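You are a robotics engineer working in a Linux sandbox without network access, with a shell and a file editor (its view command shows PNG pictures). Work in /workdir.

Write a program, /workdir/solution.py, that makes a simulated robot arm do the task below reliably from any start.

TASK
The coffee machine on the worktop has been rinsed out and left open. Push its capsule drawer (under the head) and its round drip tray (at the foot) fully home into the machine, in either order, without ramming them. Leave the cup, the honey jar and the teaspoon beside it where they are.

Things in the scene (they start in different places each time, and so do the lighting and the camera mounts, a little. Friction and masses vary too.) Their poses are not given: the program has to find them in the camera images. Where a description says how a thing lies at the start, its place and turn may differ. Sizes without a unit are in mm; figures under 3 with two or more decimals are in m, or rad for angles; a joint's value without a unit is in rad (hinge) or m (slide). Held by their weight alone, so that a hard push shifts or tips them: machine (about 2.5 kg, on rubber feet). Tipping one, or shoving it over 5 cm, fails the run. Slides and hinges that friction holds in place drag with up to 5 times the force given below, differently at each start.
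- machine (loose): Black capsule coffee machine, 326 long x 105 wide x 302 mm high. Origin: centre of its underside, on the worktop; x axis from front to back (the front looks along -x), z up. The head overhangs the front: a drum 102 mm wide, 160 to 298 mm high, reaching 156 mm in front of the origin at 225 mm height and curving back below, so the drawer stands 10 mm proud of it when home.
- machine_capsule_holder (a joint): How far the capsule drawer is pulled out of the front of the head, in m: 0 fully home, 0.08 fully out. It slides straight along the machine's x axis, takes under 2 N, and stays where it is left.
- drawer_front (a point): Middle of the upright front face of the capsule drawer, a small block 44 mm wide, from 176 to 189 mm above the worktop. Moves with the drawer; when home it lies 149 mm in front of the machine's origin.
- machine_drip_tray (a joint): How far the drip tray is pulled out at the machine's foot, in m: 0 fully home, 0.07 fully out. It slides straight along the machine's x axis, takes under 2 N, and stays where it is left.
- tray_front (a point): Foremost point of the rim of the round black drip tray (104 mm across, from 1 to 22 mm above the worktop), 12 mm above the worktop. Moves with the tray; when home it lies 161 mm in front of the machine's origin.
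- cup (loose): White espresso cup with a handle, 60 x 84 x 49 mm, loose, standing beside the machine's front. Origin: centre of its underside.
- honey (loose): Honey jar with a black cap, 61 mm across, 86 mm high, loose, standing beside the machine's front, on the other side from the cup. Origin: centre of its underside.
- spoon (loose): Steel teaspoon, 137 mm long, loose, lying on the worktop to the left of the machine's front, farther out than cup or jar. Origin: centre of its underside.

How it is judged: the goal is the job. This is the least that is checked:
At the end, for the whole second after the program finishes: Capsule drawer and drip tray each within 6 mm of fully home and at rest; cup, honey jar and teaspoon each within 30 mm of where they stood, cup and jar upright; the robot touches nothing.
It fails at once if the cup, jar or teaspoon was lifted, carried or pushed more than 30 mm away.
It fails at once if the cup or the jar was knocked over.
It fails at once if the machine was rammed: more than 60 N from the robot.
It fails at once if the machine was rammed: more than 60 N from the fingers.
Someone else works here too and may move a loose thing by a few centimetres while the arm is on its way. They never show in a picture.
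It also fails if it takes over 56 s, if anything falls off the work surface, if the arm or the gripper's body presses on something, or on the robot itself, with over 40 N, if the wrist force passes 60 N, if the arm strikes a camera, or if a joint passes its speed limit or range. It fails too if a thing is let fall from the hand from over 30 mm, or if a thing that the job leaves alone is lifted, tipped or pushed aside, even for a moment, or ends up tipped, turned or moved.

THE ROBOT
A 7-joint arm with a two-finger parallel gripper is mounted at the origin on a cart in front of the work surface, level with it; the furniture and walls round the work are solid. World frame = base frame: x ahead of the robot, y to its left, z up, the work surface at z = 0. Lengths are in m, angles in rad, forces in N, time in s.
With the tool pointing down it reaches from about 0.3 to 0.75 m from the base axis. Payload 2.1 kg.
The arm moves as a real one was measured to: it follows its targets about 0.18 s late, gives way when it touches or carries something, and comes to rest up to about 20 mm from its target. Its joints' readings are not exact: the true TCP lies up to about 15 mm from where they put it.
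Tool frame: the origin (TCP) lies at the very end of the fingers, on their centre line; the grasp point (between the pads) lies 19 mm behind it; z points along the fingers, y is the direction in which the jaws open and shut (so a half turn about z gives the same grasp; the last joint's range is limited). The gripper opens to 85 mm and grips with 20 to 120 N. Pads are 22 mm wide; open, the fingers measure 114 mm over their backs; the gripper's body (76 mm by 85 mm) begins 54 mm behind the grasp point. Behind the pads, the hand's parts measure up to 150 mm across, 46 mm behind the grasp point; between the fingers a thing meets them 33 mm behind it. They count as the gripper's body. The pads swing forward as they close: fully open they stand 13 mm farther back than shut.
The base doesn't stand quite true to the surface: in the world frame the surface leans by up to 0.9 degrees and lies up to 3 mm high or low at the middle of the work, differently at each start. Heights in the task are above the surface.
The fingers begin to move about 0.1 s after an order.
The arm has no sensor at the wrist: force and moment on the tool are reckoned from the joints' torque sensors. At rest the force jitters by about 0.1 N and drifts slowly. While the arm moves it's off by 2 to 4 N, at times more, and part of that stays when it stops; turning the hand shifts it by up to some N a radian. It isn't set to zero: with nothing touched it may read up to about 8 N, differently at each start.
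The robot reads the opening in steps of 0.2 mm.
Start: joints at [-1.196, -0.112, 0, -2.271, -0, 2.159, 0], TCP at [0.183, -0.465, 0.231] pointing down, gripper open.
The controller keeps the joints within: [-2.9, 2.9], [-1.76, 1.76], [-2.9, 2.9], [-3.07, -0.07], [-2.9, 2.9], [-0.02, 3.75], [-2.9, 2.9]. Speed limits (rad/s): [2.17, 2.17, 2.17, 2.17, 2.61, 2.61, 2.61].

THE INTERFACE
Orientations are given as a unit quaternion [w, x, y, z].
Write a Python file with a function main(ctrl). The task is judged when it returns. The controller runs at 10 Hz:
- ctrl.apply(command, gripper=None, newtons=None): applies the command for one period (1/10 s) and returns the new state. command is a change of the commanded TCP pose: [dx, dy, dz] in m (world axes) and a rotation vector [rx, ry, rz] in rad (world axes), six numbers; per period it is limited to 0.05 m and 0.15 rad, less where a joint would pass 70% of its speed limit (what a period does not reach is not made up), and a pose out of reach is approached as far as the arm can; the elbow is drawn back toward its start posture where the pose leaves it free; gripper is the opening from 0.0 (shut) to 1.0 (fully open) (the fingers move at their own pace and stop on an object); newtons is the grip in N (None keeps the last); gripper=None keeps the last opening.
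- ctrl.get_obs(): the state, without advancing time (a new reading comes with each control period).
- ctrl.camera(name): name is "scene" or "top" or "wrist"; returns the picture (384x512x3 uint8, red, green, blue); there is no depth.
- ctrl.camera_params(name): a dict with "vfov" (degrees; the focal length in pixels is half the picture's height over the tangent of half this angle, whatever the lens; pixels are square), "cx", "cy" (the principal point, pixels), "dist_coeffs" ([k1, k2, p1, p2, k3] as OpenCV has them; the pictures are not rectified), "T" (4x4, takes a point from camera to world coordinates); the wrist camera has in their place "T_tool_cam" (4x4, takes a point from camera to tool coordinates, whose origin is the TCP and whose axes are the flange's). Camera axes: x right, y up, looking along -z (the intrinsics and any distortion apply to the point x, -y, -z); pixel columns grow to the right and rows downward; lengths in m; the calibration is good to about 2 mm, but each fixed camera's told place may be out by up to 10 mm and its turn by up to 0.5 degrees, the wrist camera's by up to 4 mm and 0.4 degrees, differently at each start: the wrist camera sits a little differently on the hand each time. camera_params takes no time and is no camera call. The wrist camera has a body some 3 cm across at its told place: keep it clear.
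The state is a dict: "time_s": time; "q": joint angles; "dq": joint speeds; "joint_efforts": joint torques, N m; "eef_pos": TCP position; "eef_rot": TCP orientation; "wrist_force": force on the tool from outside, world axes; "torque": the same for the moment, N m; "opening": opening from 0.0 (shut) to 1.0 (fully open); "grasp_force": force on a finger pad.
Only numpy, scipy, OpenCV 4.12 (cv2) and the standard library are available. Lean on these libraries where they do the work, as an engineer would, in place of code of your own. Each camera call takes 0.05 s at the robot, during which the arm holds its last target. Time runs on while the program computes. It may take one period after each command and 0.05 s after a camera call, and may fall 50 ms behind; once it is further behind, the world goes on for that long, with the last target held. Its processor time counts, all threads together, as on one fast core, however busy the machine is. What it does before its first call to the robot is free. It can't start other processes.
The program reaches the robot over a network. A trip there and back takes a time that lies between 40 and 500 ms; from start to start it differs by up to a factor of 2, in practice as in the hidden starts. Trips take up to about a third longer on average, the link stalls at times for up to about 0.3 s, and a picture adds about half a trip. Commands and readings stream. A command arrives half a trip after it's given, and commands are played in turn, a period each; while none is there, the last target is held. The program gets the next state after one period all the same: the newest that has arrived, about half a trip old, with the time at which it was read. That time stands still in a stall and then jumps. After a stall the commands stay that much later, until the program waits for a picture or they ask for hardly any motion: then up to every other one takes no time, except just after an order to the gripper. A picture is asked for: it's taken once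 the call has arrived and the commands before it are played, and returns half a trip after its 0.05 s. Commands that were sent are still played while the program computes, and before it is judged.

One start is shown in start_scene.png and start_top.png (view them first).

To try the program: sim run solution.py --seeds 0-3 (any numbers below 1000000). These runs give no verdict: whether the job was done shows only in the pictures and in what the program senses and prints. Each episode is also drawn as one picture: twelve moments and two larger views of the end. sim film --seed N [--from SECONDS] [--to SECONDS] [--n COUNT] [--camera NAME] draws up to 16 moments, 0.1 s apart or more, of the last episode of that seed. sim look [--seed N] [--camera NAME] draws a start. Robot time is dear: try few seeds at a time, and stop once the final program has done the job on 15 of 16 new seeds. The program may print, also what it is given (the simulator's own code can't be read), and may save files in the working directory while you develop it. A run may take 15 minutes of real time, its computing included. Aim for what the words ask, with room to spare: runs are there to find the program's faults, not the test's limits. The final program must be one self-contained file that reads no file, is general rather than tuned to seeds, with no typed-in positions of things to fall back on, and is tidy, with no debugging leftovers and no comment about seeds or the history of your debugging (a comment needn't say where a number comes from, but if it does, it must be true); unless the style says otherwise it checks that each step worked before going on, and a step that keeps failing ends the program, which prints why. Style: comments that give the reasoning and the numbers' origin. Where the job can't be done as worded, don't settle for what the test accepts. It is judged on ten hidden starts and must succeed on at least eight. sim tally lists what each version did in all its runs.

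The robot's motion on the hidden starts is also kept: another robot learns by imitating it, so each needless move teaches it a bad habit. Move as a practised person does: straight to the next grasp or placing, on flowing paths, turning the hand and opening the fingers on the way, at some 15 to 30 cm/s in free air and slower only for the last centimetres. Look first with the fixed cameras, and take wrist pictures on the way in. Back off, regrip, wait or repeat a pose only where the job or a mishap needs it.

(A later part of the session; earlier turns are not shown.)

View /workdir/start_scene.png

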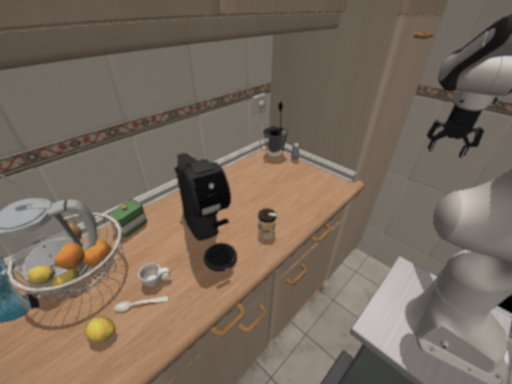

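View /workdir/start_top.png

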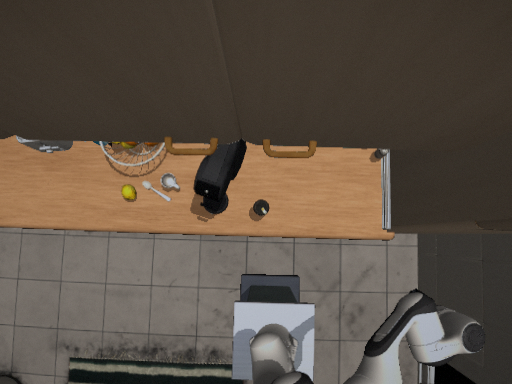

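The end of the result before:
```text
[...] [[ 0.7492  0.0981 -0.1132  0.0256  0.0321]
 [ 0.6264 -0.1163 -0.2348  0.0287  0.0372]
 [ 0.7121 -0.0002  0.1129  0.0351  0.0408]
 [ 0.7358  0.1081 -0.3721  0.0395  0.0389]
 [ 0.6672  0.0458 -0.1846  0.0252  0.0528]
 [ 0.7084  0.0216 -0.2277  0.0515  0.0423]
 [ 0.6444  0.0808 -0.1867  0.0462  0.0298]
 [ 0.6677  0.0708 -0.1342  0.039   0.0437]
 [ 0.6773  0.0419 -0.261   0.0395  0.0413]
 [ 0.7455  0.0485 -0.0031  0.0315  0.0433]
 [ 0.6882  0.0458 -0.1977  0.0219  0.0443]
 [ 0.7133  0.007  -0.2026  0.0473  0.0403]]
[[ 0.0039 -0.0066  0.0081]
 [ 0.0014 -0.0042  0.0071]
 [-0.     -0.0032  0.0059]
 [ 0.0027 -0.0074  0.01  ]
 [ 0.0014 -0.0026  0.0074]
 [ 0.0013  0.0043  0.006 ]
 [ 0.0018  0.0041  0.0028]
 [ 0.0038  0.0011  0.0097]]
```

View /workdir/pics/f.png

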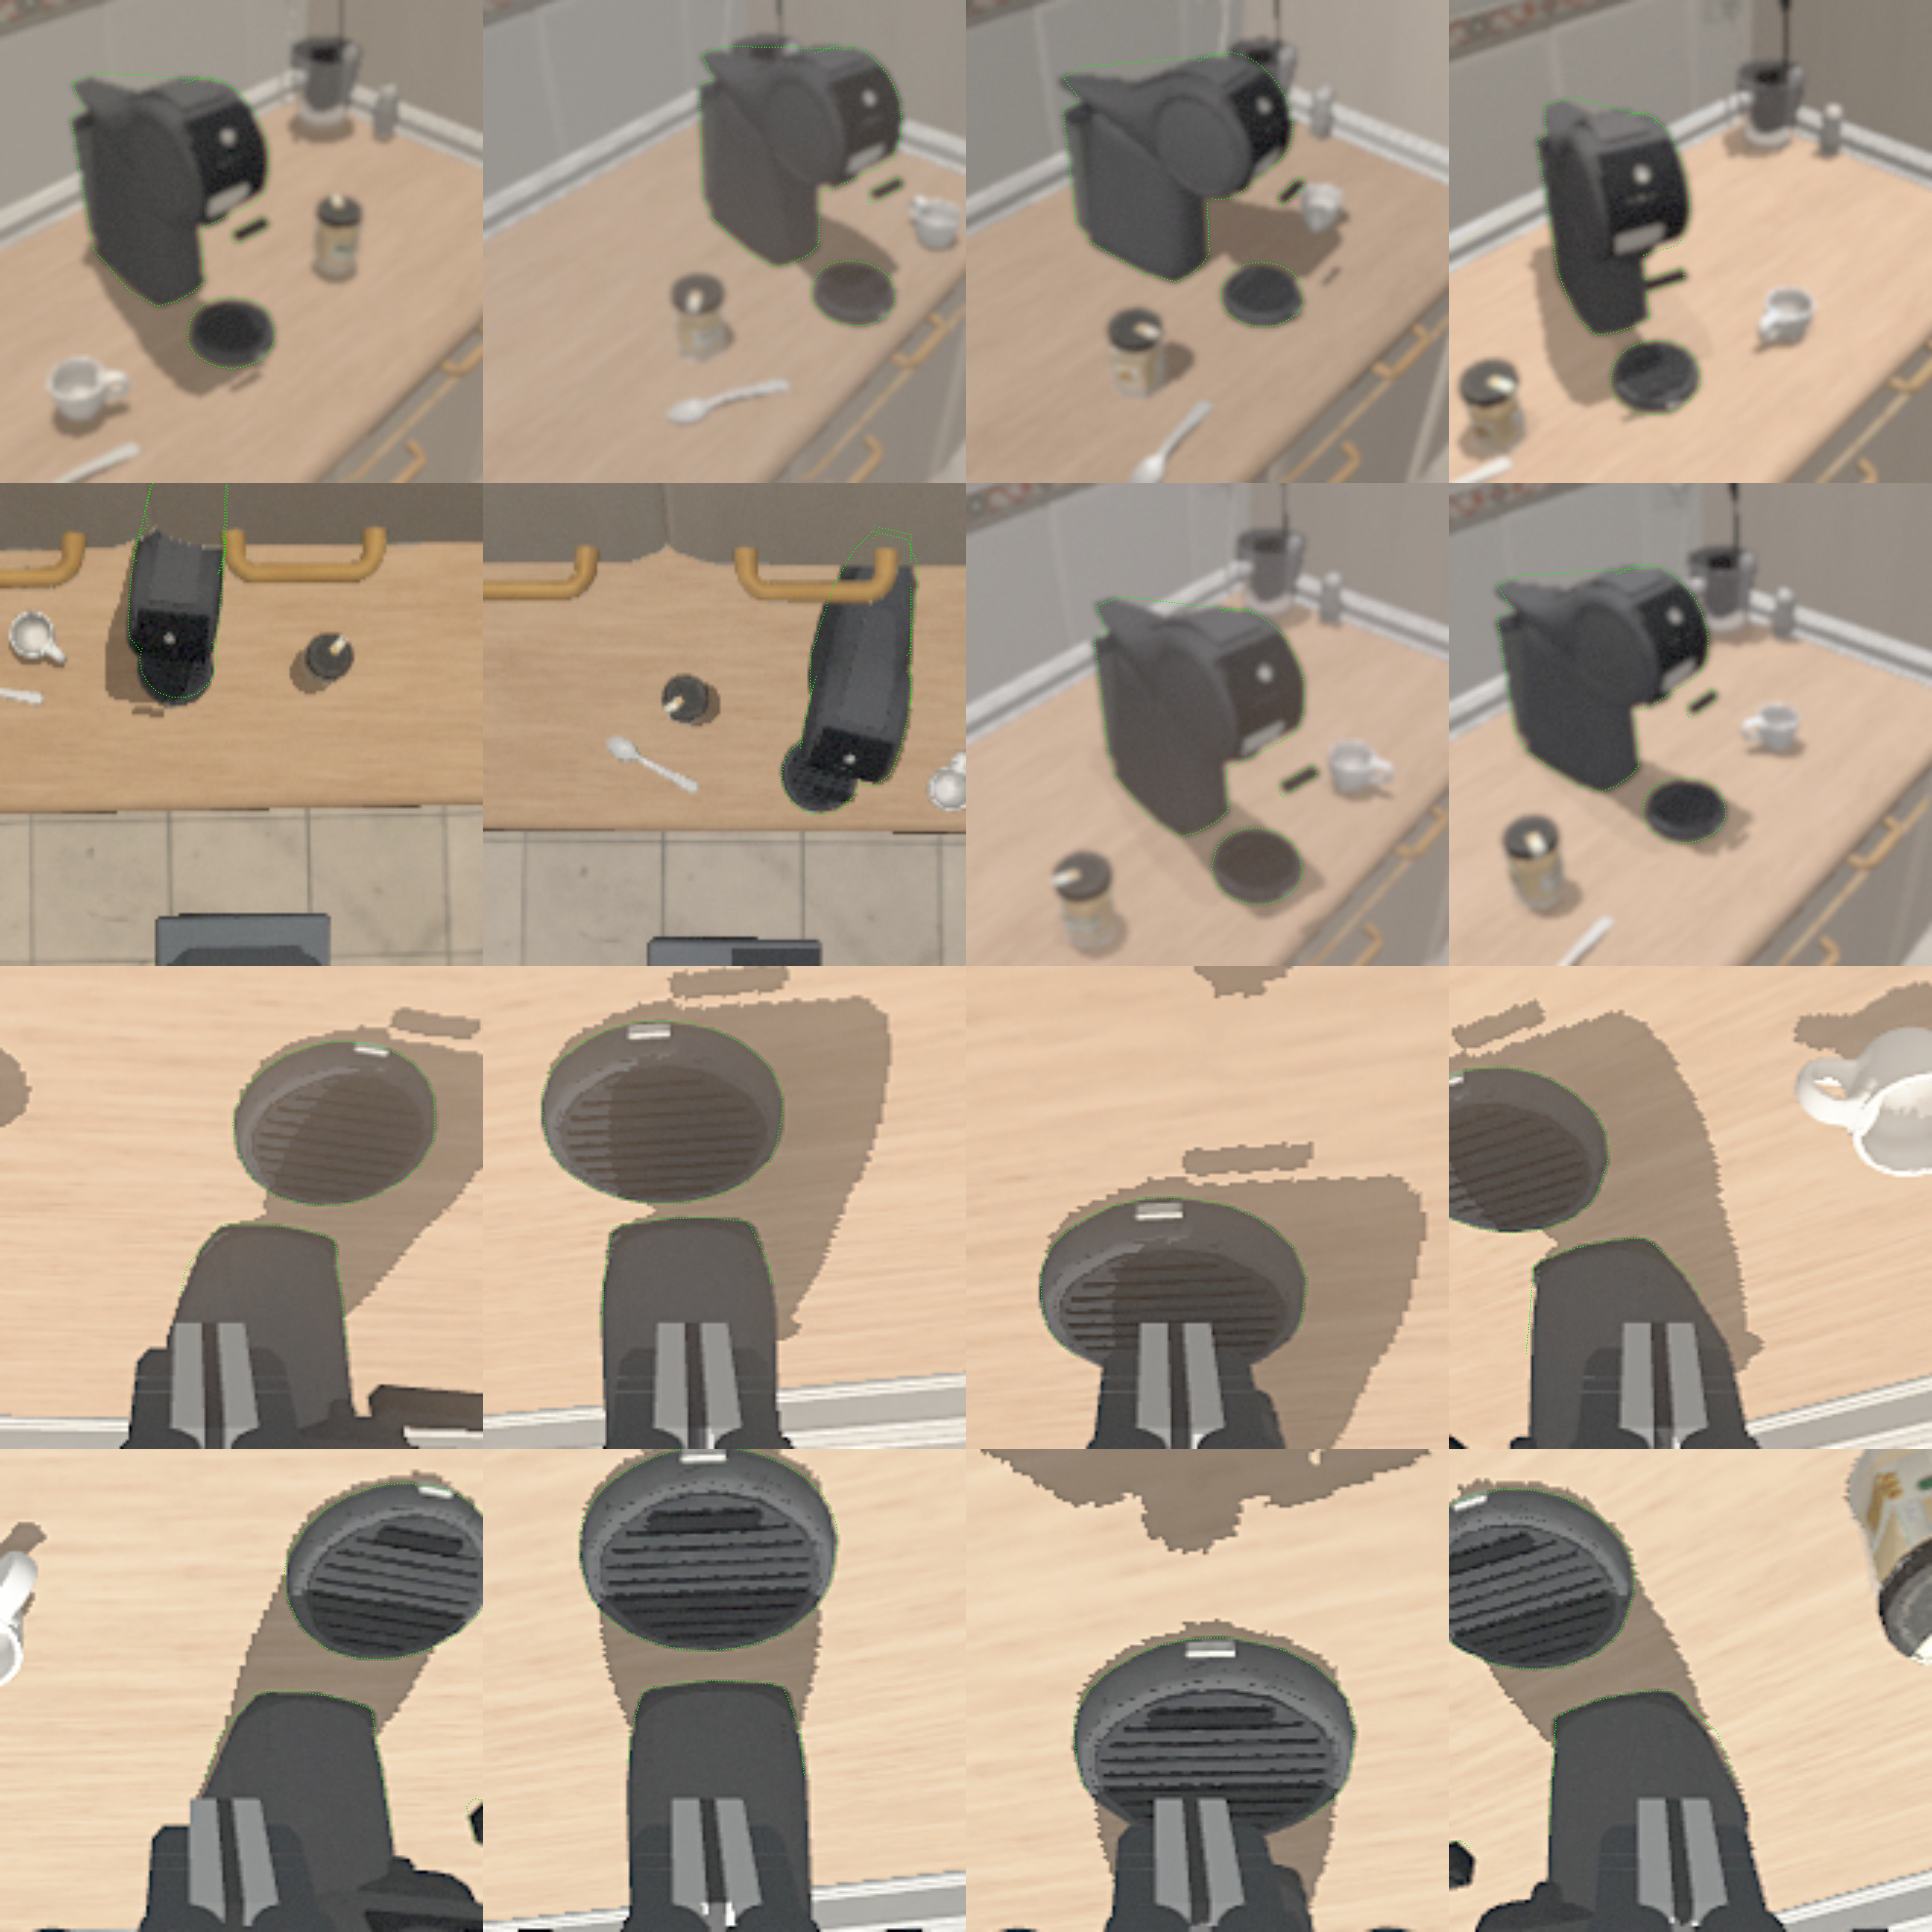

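```bash
cd /workdir; cat > solution.py <<'E'
"""Push the coffee machine's capsule drawer and drip tray home with the shut fingertips.

The machine is black on a light worktop, so its pose is found by fitting the outline of a
simple solid model to the pictures: roughly in the fixed cameras, then in the wrist camera,
which gives it in the arm's own coordinates and so cancels the error of the joint readings.
Each part is pushed until its end stop is felt at the place where the pictures put it.

Lengths are in m. "Machine frame": origin under its centre, x from front to back, z up.
"""
import cv2
import numpy as np
from scipy.optimize import least_squares
from scipy.spatial.transform import Rotation

PERIOD = 0.1
TRIES = 3

# From the task's description, in the machine frame.
DRAWER_HOME, DRAWER_TRAVEL = -0.149, 0.08
TRAY_HOME, TRAY_TRAVEL, TRAY_RADIUS = -0.161, 0.07, 0.052
HALF_PAD = 0.011

# The hand leans back, so the fingertips lead with one edge, the "nose". These are its heights.
# Drawer (face 176 to 189 mm): a little below the middle, since a low nose still catches the
# face with the fingers' flank while a high one rides over it.
DRAWER_Z = 0.181
# Tray (rim up to 22 mm): the tips' other edge hangs about 10 mm lower and must clear the worktop.
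TRAY_Z = 0.0155
# Leans that keep the gripper's body and the wrist some 25 mm off the overhanging head.
DRAWER_LEAN, TRAY_LEAN = np.radians(40), np.radians(29)

FREE_SPEED, NEAR_SPEED, PUSH_SPEED, CREEP_SPEED = 0.28, 0.16, 0.06, 0.012
ACCELERATION = 0.5


class Failure(Exception):
    """A step did not work and trying again is pointless or unsafe."""


# ---------------------------------------------------------------- the machine's shape

def mirrored(corners):
    """Corners given as (x, half width, z), completed to both sides."""
    return np.array([(x, side * w, z) for x, w, z in corners for side in (-1, 1)])


def slab(x0, x1, half_width, z0, z1):
    return mirrored([(x, half_width, z) for x in (x0, x1) for z in (z0, z1)])


# Convex parts. Sizes that the description lacks were fitted to pictures of the machine.
CIRCLE = np.linspace(0, 2 * np.pi, 32, endpoint=False)
HEAD = mirrored([(-0.0833 + r * np.cos(a), w, 0.230 + r * np.sin(a))
                 for a in CIRCLE for r, w in ((0.0727, 0.0375), (0.0604, 0.0498))])
BODY = mirrored([(-0.0465, 0.015, 0.001), (-0.0404, 0.0365, 0.001), (0.0074, 0.0486, 0.001),
                 (0.1084, 0.0404, 0.001), (0.1574, 0.0188, 0.001), (-0.0383, 0.0339, 0.170),
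                 (0.0074, 0.048, 0.219), (0.1146, 0.0409, 0.199), (0.1486, 0.0213, 0.186)])
LEVER = mirrored([(0.142, 0.019, 0.233), (0.061, 0.042, 0.201), (-0.06, 0.04, 0.2), (-0.02, 0.04, 0.255)])
TRAY = np.array([(TRAY_HOME + TRAY_RADIUS + r * np.cos(a), r * np.sin(a), z) for a in CIRCLE
                 for r, z in ((0.0476, 0.001), (TRAY_RADIUS, 0.0075), (0.049, 0.022))])
FOOT = BODY[:2].mean(axis=0)
# What the shut hand hides from the wrist camera, in the tool frame.
HAND = [slab(-0.013, 0.013, 0.02, -0.06, 0.002),
        np.vstack([slab(-0.02, 0.02, 0.035, -0.04, -0.039), slab(-0.035, 0.035, 0.075, -0.09, -0.075)])]


def place(points, machine):
    """Machine frame to world. A machine is the array [x, y, z, turn, how far the tray is out]."""
    c, s = np.cos(machine[3]), np.sin(machine[3])
    return np.asarray(points) @ np.array([[c, s, 0], [-s, c, 0], [0, 0, 1]]) + machine[:3]


def solids(machine):
    return [place(part, machine) for part in (HEAD, BODY, LEVER, TRAY - [machine[4], 0, 0])]


# ---------------------------------------------------------------- seeing

class Camera:
    def __init__(self, params, pose):
        self.axes, self.origin = pose[:3, :3] * [1, -1, -1], pose[:3, 3]
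        self.focal = 192 / np.tan(np.radians(params["vfov"]) / 2)
        self.centre = np.array([params["cx"], params["cy"]])
        self.distortion = np.asarray(params["dist_coeffs"], float)

    def project(self, points):
        """Pixels of world points (cv2.projectPoints spends most of its time on derivatives)."""
        local = (points - self.origin) @ self.axes
        depth = np.maximum(local[..., 2], 0.02)
        x, y = local[..., 0] / depth, local[..., 1] / depth
        k1, k2, p1, p2, k3 = self.distortion
        r2 = np.minimum(x * x + y * y, 2.0)  # the lens model folds back far outside the picture
        gain = 1 + r2 * (k1 + r2 * (k2 + r2 * k3)) + 2 * (p1 * y + p2 * x)
        return np.stack([x * gain + p2 * r2, y * gain + p1 * r2], axis=-1) * self.focal + self.centre


class View(Camera):
    """A picture with its camera; `hidden_by` lists convex solids that stand before the machine."""

    def __init__(self, image, params, pose, hidden_by=()):
        super().__init__(params, pose)
        red, blue = image[..., 0].astype(np.float32), image[..., 2].astype(np.float32)
        # Shadows on wood are dark too, but reddish, so redness is counted as brightness.
        bright = red + np.maximum(red - blue, 0)
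        wood = bright[red > 1.25 * blue]
        self.bright = bright / max(np.percentile(wood, 85) if wood.size else 0, 100)
        self.free = np.ones(bright.shape, np.float32)
        for solid in hidden_by:
            cv2.fillConvexPoly(self.free, cv2.convexHull(self.project(solid).astype(np.int32)), 0)
        self.black = np.clip((BLACK - self.bright) / 0.05, -1, 1) * self.free


BLACK = 0.33  # share of the lit wood's brightness; the machine stays below, shadows above


def sample(image, pixels):
    """Values of an image at an (n, m, 2) array of pixels; 0 outside it."""
    return cv2.remap(image, pixels.astype(np.float32), None, cv2.INTER_LINEAR)


def search(views, xs, ys, turns, z, tray_out):
    """Best machine on a grid: black inside the model, not black just round it."""
    rim = np.c_[np.cos(CIRCLE[::2]), np.sin(CIRCLE[::2]), np.zeros(16)]
    centre = np.array([TRAY_HOME + TRAY_RADIUS - tray_out, 0, 0.012])
    inside = np.vstack([centre + 0.038 * rim, HEAD[::9] * [0.9, 0.8, 0.97],
                        mirrored([(x, 0.025, h) for x in (-0.035, 0.04) for h in (0.012, 0.04, 0.08, 0.13)])])
    outside = np.vstack([centre + 0.072 * rim[3:14],
                         mirrored([(-0.05, 0.068, h) for h in (0, 0.04, 0.08)] + [(-0.13, 0.08, 0.25)])])
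    weights = np.r_[np.ones(len(inside)), -np.ones(len(outside))]
    grid = np.array([(x, y, z) for x in xs for y in ys])
    scores = []
    for turn in turns:
        points = grid[:, None] + place(np.vstack([inside, outside]), [0, 0, 0, turn])
        scores.append(sum(sample(view.black, view.project(points)) @ weights for view in views))
    i, j = np.unravel_index(np.argmax(scores), (len(turns), len(grid)))
    return np.r_[grid[j], turns[i], tray_out]


def outline(view, parts):
    """Points 3 pixels apart on the parts' visible outline.

    Returns a matrix that mixes the stacked corners into these points, and their outward normals.
    """
    pixels = [view.project(part).astype(np.float32) for part in parts]
    hulls = [cv2.convexHull(p, returnPoints=False)[:, 0] for p in pixels]
    covered = np.zeros(view.free.shape, np.float32)
    for p, hull in zip(pixels, hulls):
        cv2.fillConvexPoly(covered, np.round(p[hull]).astype(np.int32), 1)
    corners, mixes, normals = np.vstack(pixels), [], []
    for first, hull in zip(np.cumsum([0] + [len(p) for p in pixels]), hulls):
        a, b = first + hull, first + np.roll(hull, -1)
        side = corners[b] - corners[a]
        length = np.linalg.norm(side, axis=1)
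        ends = np.cumsum(length)
        along = np.arange(1.5, ends[-1], 3)
        k = np.searchsorted(ends, along)
        share = (ends[k] - along) / length[k]
        mix = np.zeros((len(k), len(corners)))
        mix[np.arange(len(k)), a[k]], mix[np.arange(len(k)), b[k]] = share, 1 - share
        mixes.append(mix)
        normals.append(side[k, ::-1] * [1, -1] / length[k, None])
    mix, normal = np.vstack(mixes), np.vstack(normals)
    beyond = (mix @ corners + 2.5 * normal)[None]
    seen = (sample(covered, beyond)[0] < 0.5) & (sample(view.free, beyond)[0] > 0.99)
    return mix[seen], normal[seen]


def find_edges(view, pixels, normal, reach):
    """Along each normal, the step from black to bright within `reach` pixels, and if there is one."""
    offsets = np.arange(-reach - 2, reach + 2.25, 0.5)
    profile = sample(view.bright, pixels[:, None] + normal[:, None] * offsets[:, None])
    inner, outer, offsets = profile[:, :-8], profile[:, 8:], offsets[4:-4]
    rise = np.maximum(profile[:, 5:-3] - profile[:, 3:-5], 0)
    # Relative contrast, so that the edge against a shadow counts as much as one against lit wood.
    score = rise / (inner + outer + 0.1) * (inner < BLACK) * (outer > inner + 0.1)
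    score *= np.exp(-0.5 * (offsets / reach) ** 2)
    weight = rise ** 2 * (abs(offsets - offsets[score.argmax(axis=1), None]) <= 1.5) + 1e-12
    return pixels + normal * (weight @ offsets / weight.sum(axis=1))[:, None], score.max(axis=1) > 0.05


def fit(views, machine, prior, spread):
    """Fit the outline to the edges, drawn weakly to prior +- spread.

    Returns the machine and the share of its outline that then lies on an edge.
    """
    for reach in (12, 8, 5, 3, 2):
        matches, total = [], 0
        parts = solids(machine)
        for view in views:
            mix, normal = outline(view, parts)
            if len(mix):
                edge, found = find_edges(view, view.project(mix @ np.vstack(parts)), normal, reach)
                matches.append((view, mix[found], normal[found], edge[found]))
                total += len(mix)
        if total < 30:
            return machine, 0.0

        def misfit(m):
            corners = np.vstack(solids(m))
            gaps = np.concatenate([((view.project(mix @ corners) - edge) * normal).sum(axis=1)
                                   for view, mix, normal, edge in matches])
            # Cauchy loss on the edges only: stray ones must lose their pull, the prior must not.
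            scale = reach / 4
            return np.r_[np.sign(gaps) * scale * np.sqrt(np.log1p((gaps / scale) ** 2)), (m - prior) / spread]

        result = least_squares(misfit, machine, x_scale=[1, 1, 1, 8, 1], max_nfev=5)
        machine = result.x
    return machine, np.sum(abs(result.fun[:-5]) < 0.7) / total


def fixed_view(ctrl, name):
    params = ctrl.camera_params(name)
    return View(ctrl.camera(name), params, np.asarray(params["T"]))


def find_machine(ctrl):
    """Search the worktop within the arm's reach for a machine that faces the robot."""
    for _ in range(TRIES):
        views = [fixed_view(ctrl, name) for name in ("scene", "top")]
        guess = search(views, np.arange(0.54, 0.9, 0.02), np.arange(-0.32, 0.36, 0.02),
                       np.radians(np.arange(-42, 43, 12)), 0, 0.045)
        machine, match = fit(views, guess, guess, np.array([0.05, 0.05, 0.001, 0.3, 0.01]))
        print("fixed", machine.round(4), round(match, 2))
        if match > 0.25:
            return machine
    raise Failure("the fixed cameras do not show the machine")


def look(arm, machine, spread):
    """Measure the machine with the wrist camera; someone may have shifted it meanwhile."""
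    for _ in range(TRIES):
        view = arm.wrist_view()
        shifts = np.arange(-0.07, 0.071, 0.007)
        guess = search([view], machine[0] + shifts, machine[1] + shifts,
                       machine[3] + np.radians([-14, -7, 0, 7, 14]), machine[2], machine[4])
        found, match = max((fit([view], start, machine, spread) for start in (machine, guess)),
                           key=lambda result: result[1])
        print("wrist", found.round(4), round(match, 2))
        if match > 0.5:
            return found
    raise Failure("the wrist camera does not show the machine")


# ---------------------------------------------------------------- moving

def hand_rotation(heading, lean):
    """Fingers pointing down and, by `lean`, forward along `heading`; jaws level."""
    return Rotation.from_euler("ZYX", [heading, -lean, np.pi])


def reachable_lean(nose, heading, wanted):
    """The largest lean up to `wanted` that keeps joints 4 and 6 about 0.1 rad inside their ranges.

    Close to the base a leaning hand folds the arm up. Link sizes are those of a Franka Panda.
    """
    lean = np.linspace(wanted, 0, 81)
    # The wrist's centre lies 0.281 behind the TCP and 0.088 to the camera's side.
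    back = 0.281 * np.sin(lean) + (0.088 + HALF_PAD) * np.cos(lean)
    up = nose[2] + 0.281 * np.cos(lean) - (0.088 + HALF_PAD) * np.sin(lean) - 0.333
    out = np.hypot(nose[0] - back * np.cos(heading), nose[1] - back * np.sin(heading))
    upper, fore, span = np.hypot(0.316, 0.0825), np.hypot(0.384, 0.0825), np.hypot(out, up)
    elbow = np.arccos(np.clip((upper ** 2 + fore ** 2 - span ** 2) / (2 * upper * fore), -1, 1))
    shoulder = np.arccos(np.clip((upper ** 2 + span ** 2 - fore ** 2) / (2 * upper * span), -1, 1))
    q2 = np.arctan2(out, up) - shoulder - np.arctan2(0.0825, 0.316)
    q4 = elbow - np.arctan2(0.316, 0.0825) - np.arctan2(0.384, 0.0825) - np.arctan2(0.0825, 0.316) * 2 - np.arctan2(0.0825, 0.384) * 2
    fits = (q4 > -2.97) & (lean + q2 - q4 < 3.63)
    return lean[fits.argmax()] if fits.any() else 0.0


def hand_for(nose, machine, lean):
    """The hand's rotation for a nose position.

    It faces the machine, but gives up to 15 degrees toward the line from the base,
    since leaning across that line swings the elbow far round.
    """
    give = np.radians(15)
    heading = machine[3] + np.clip(np.arctan2(machine[1], machine[0]) - machine[3], -give, give)
    return hand_rotation(heading, reachable_lean(nose, heading, lean))


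def flowing_path(corners, speeds, end_speed=0.0):
    """One point a period along a line through the corners, rounded off and with even acceleration.

    `speeds` has the top speed of each leg. Also returns each point's progress, counted in legs.
    """
    corners = np.asarray(corners)
    lengths = np.linalg.norm(np.diff(corners, axis=0), axis=1) + 1e-6
    marks = np.r_[0, np.cumsum(lengths)]
    s = np.linspace(0, marks[-1], 400)
    points = np.column_stack([np.interp(s, marks, axis) for axis in corners.T])
    for k in range(1, len(lengths)):
        # A parabola across each corner.
        radius = min(lengths[k - 1] / 2, lengths[k] / 2, 0.015 + speeds[k] / 8)
        bend = (corners[k + 1] - corners[k]) / lengths[k] - (corners[k] - corners[k - 1]) / lengths[k - 1]
        points += (np.maximum(radius - abs(s - marks[k]), 0) ** 2 / (4 * radius))[:, None] * bend
    limit = np.asarray(speeds, float)[np.searchsorted(marks[1:-1], s)]
    limit[0], limit[-1] = 0, end_speed
    speed = np.sqrt((limit ** 2 + 2 * ACCELERATION * abs(s[:, None] - s)).min(axis=1))
    time = np.r_[0, np.cumsum(2 * np.diff(s) / (speed[1:] + speed[:-1]))]
    ticks = np.linspace(0, time[-1], int(np.ceil(time[-1] / PERIOD)) + 1)[1:]
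    return (np.column_stack([np.interp(ticks, time, axis) for axis in points.T]),
            np.interp(np.interp(ticks, time, s), marks, np.arange(len(marks))))


class Arm:
    """Steers the nose, and makes up for the steady part of the arm's tracking error."""

    def __init__(self, ctrl):
        self.ctrl = ctrl
        self.wrist = ctrl.camera_params("wrist")
        self.trip = 0.2
        self.restart()

    def restart(self):
        """Take the resting pose as the point from which further commands count."""
        self.state = self.ctrl.get_obs()
        self.goal, self.rotation = self.nose(), self.measured_rotation()
        self.command = np.array(self.state["eef_pos"])
        self.error = np.zeros(3)
        self.times, self.commands = [self.state["time_s"] - PERIOD], [self.command]

    def measured_rotation(self):
        return Rotation.from_quat(np.roll(self.state["eef_rot"], -1))

    def nose(self):
        return self.state["eef_pos"] + self.measured_rotation().apply([HALF_PAD, 0, 0])

    def step(self, nose, rotation, pushing=None):
        """One period toward a pose. Along the direction `pushing` the arm is left free to give."""
        command = nose - rotation.apply([HALF_PAD, 0, 0]) - self.error
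        change = np.r_[command - self.command, (rotation * self.rotation.inv()).as_rotvec()]
        self.times.append(max(self.times[-1] + PERIOD, self.state["time_s"]))
        self.commands.append(command)
        self.goal, self.rotation, self.command = nose, rotation, command
        self.state = self.ctrl.apply(change, gripper=0.0, newtons=40)

        # A state shows the command of one trip and the arm's lag before. Errors along the
        # way are left alone: they come from that timing as much as from the arm.
        then = self.state["time_s"] - self.trip - 0.2 + np.array([0, -PERIOD, PERIOD])
        due, before, after = np.column_stack([np.interp(then, self.times, c) for c in np.transpose(self.commands)])
        news = self.state["eef_pos"] - due - self.error
        way = (after - before) / max(np.linalg.norm(after - before), 0.005)
        news -= way * (news @ way)
        if pushing is not None:
            news -= pushing * (news @ pushing)
        self.error = np.clip(self.error + 0.3 * news, -0.025, 0.025)

    def poses(self, corners, speeds, machine, lean, end_speed=0.0):
        """Poses from here through corners in the machine frame; the hand turns on the first leg."""
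        points, progress = flowing_path([self.goal, *place(corners, machine)], speeds, end_speed)
        first = hand_for(place(corners[0], machine), machine, lean)
        start, turn = self.rotation, (first * self.rotation.inv()).as_rotvec()
        return [(p, Rotation.from_rotvec(turn * u) * start if u < 1 else hand_for(p, machine, lean))
                for p, u in zip(points, progress)]

    def move(self, corners, speeds, machine, lean):
        for pose in self.poses(corners, speeds, machine, lean):
            self.step(*pose)

    def tool_pose(self, position, rotation):
        pose = np.eye(4)
        pose[:3, :3], pose[:3, 3] = rotation.as_matrix(), position
        return pose

    def wrist_view(self):
        # The picture and the next state are of different moments, so the arm must have caught up.
        for _ in range(3):
            self.state = self.ctrl.apply(np.zeros(6))
        image = self.ctrl.camera("wrist")
        # The call takes 0.05 s and one and a half trips.
        self.trip = np.clip((self.ctrl.get_obs()["time_s"] - self.state["time_s"] - 0.05) / 1.5, 0.04, 0.6)
        self.restart()
        tool = self.tool_pose(self.command, self.rotation)
        hand = [self.rotation.apply(part) + self.command for part in HAND]
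        return View(image, self.wrist, tool @ self.wrist["T_tool_cam"], hand)


# ---------------------------------------------------------------- the job

def lookout(arm, machine):
    """Where to stop before the drawer: just above it, or as high as it takes to see the foot."""
    for height in np.arange(0.215, 0.32, 0.01):
        spot = [DRAWER_HOME - DRAWER_TRAVEL - 0.035, -0.02, height]
        nose = place(spot, machine)
        tool = arm.tool_pose(nose, hand_for(nose, machine, DRAWER_LEAN))
        rows = Camera(arm.wrist, tool @ arm.wrist["T_tool_cam"]).project(place([FOOT, spot], machine))[:, 1]
        if rows[0] < rows[1] - 40:
            break
    return spot


def push(arm, machine, start, home, height, lean):
    """Come down before a part at x = start and push until its stop is felt.

    Returns how far short of home the stop was, or None if there was none.
    """
    axis = place([1, 0, 0], machine) - machine[:3]
    ahead = lambda: (arm.nose() - machine[:3]) @ axis - home
    rest = np.array(arm.state["wrist_force"])
    force = lambda: (rest - arm.state["wrist_force"]) @ axis
    poses = arm.poses([[start, 0, height], [home - 0.012, 0, height]], [NEAR_SPEED, PUSH_SPEED],
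                      machine, lean, CREEP_SPEED)
    for x in np.arange(home - 0.012, home + 0.04, CREEP_SPEED * PERIOD)[1:]:
        nose = place([x, 0, height], machine)
        poses.append((nose, hand_for(nose, machine, lean)))
    for pose in poses:
        arm.step(*pose, pushing=axis)
        if force() > 12:
            return -ahead()
    return None


def main(ctrl):
    try:
        machine = find_machine(ctrl)
        arm = Arm(ctrl)
        arm.move([lookout(arm, machine)], [FREE_SPEED], machine, DRAWER_LEAN)
        machine = look(arm, machine, np.array([0.05, 0.05, 0.01, 0.2, 0.02]))
        print("drawer", push(arm, machine, DRAWER_HOME - DRAWER_TRAVEL - 0.02, DRAWER_HOME, DRAWER_Z, DRAWER_LEAN))
        start = TRAY_HOME - machine[4] - 0.035
        arm.move([[start, 0, 0.16]], [NEAR_SPEED], machine, np.radians(35))
        machine = look(arm, machine, np.array([0.05, 0.05, 0.005, 0.02, 0.001]))
        print("tray", push(arm, machine, TRAY_HOME - machine[4] - 0.035, TRAY_HOME, TRAY_Z, TRAY_LEAN))
        arm.move([[-0.2, 0, 0.03], [-0.26, 0, 0.16]], [NEAR_SPEED] * 2, machine, np.radians(33))
        machine[4] = 0
        look(arm, machine, np.array([0.05, 0.05, 0.005, 0.02, 0.01]))
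        fixed_view(ctrl, "scene")
    except Failure as reason:
        print("Stopped:", reason)
E
cat > t1.py <<'E'
from solution import *
import solution as S, cam, time, emu, kin, pickle
np.set_printoptions(precision=3,suppress=True,linewidth=200)
class C:
    def __init__(s,d): s.d=d
    def camera(s,n): return s.d[n]
    def camera_params(s,n): return s.d[n+'_p']
X=np.load('data/X2.npy');M=[]
for d,x in zip(cam.D,X):
    t=time.process_time();m=find_machine(C(d));M.append(m);print('   ',m[[0,1,3,4]]-x[[0,1,2,4]],round(time.process_time()-t,2))
for z in(.012,.18): print([round(np.degrees(reachable_lean(np.array([r+.01,0,z+.005]),0,1))) for r in np.arange(.34,.62,.03)])
for i in(0,5):
    E=pickle.load(open('data/e%02d.pkl'%i,'rb'))
    for k in(1,2,3,5):
        im,o=E['pics'][k]
        class A:
            def wrist_view(s):
                R=Rotation.from_quat(np.roll(o['eef_rot'],-1));T=Arm.tool_pose(0,o['eef_pos'],R)
                return View(im,E['wp'],T@E['wp']['T_tool_cam'],[R.apply(h)+o['eef_pos'] for h in HAND])
        t=time.process_time();look(A(),M[i],np.array([0.05, 0.05, 0.01, 0.2, 0.02]));print(time.process_time()-t)
E
OMP_NUM_THREADS=1 OPENBLAS_NUM_THREADS=1 python3 t1.py
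```

```text
fixed [ 0.744  0.105  0.    -0.136  0.038] 0.59
    [-0.006  0.006 -0.023  0.006] 2.0
fixed [ 0.621 -0.115  0.    -0.241  0.037] 0.64
    [-0.006  0.002 -0.007 -0.   ] 0.29
fixed [ 0.712 -0.002 -0.001  0.135  0.034] 0.42
    [-0.    -0.002  0.022 -0.007] 0.28
fixed [ 0.74   0.109 -0.001 -0.367  0.041] 0.61
    [0.004 0.001 0.005 0.002] 0.22
fixed [ 0.669  0.046  0.001 -0.182  0.051] 0.65
    [ 0.002 -0.     0.003 -0.002] 0.2
fixed [ 0.708  0.021 -0.001 -0.187  0.043] 0.43
    [-0.001 -0.001  0.041  0.001] 0.2
fixed [ 0.652  0.08  -0.001 -0.175  0.033] 0.56
    [ 0.008 -0.001  0.011  0.004] 0.2
fixed [ 0.665  0.072 -0.002 -0.129  0.044] 0.64
    [-0.003  0.002  0.006  0.001] 0.2
fixed [ 0.684  0.04  -0.001 -0.256  0.044] 0.64
    [ 0.007 -0.002  0.005  0.003] 0.2
fixed [ 0.74   0.049 -0.001 -0.009  0.045] 0.61
    [-0.005  0.001 -0.006  0.002] 0.22
fixed [ 0.69   0.046 -0.001 -0.196  0.046] 0.66
    [ 0.001 -0.     0.002  0.001] 0.21
fixed [ 0.717  0.006 -0.001 -0.199  0.044] 0.6
    [ 0.003 -0.001  0.003  0.004] 0.2
[4, 11, 21, 25, 26, 29, 30, 32, 34, 36]
[9, 14, 20, 26, 33, 44, 45, 46, 47, 48]
wrist [ 0.753  0.092  0.008 -0.11   0.033] 0.94
0.18399096699999973
wrist [ 0.75   0.094  0.007 -0.116  0.032] 0.95
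0.18811765299999905
wrist [ 0.751  0.081  0.006 -0.205  0.036] 1.0
0.2937834509999995
wrist [ 0.753  0.092  0.01  -0.102  0.033] 0.92
0.17811498500000056
wrist [ 0.711  0.02   0.007 -0.221  0.043] 0.94
0.18779611300000099
wrist [ 0.711  0.026  0.006 -0.224  0.043] 0.95
0.18891364800000154
wrist [ 0.712  0.029  0.003 -0.206  0.043] 1.0
0.26667779400000136
wrist [ 0.713  0.021  0.009 -0.236  0.043] 0.96
0.19031929800000036
```

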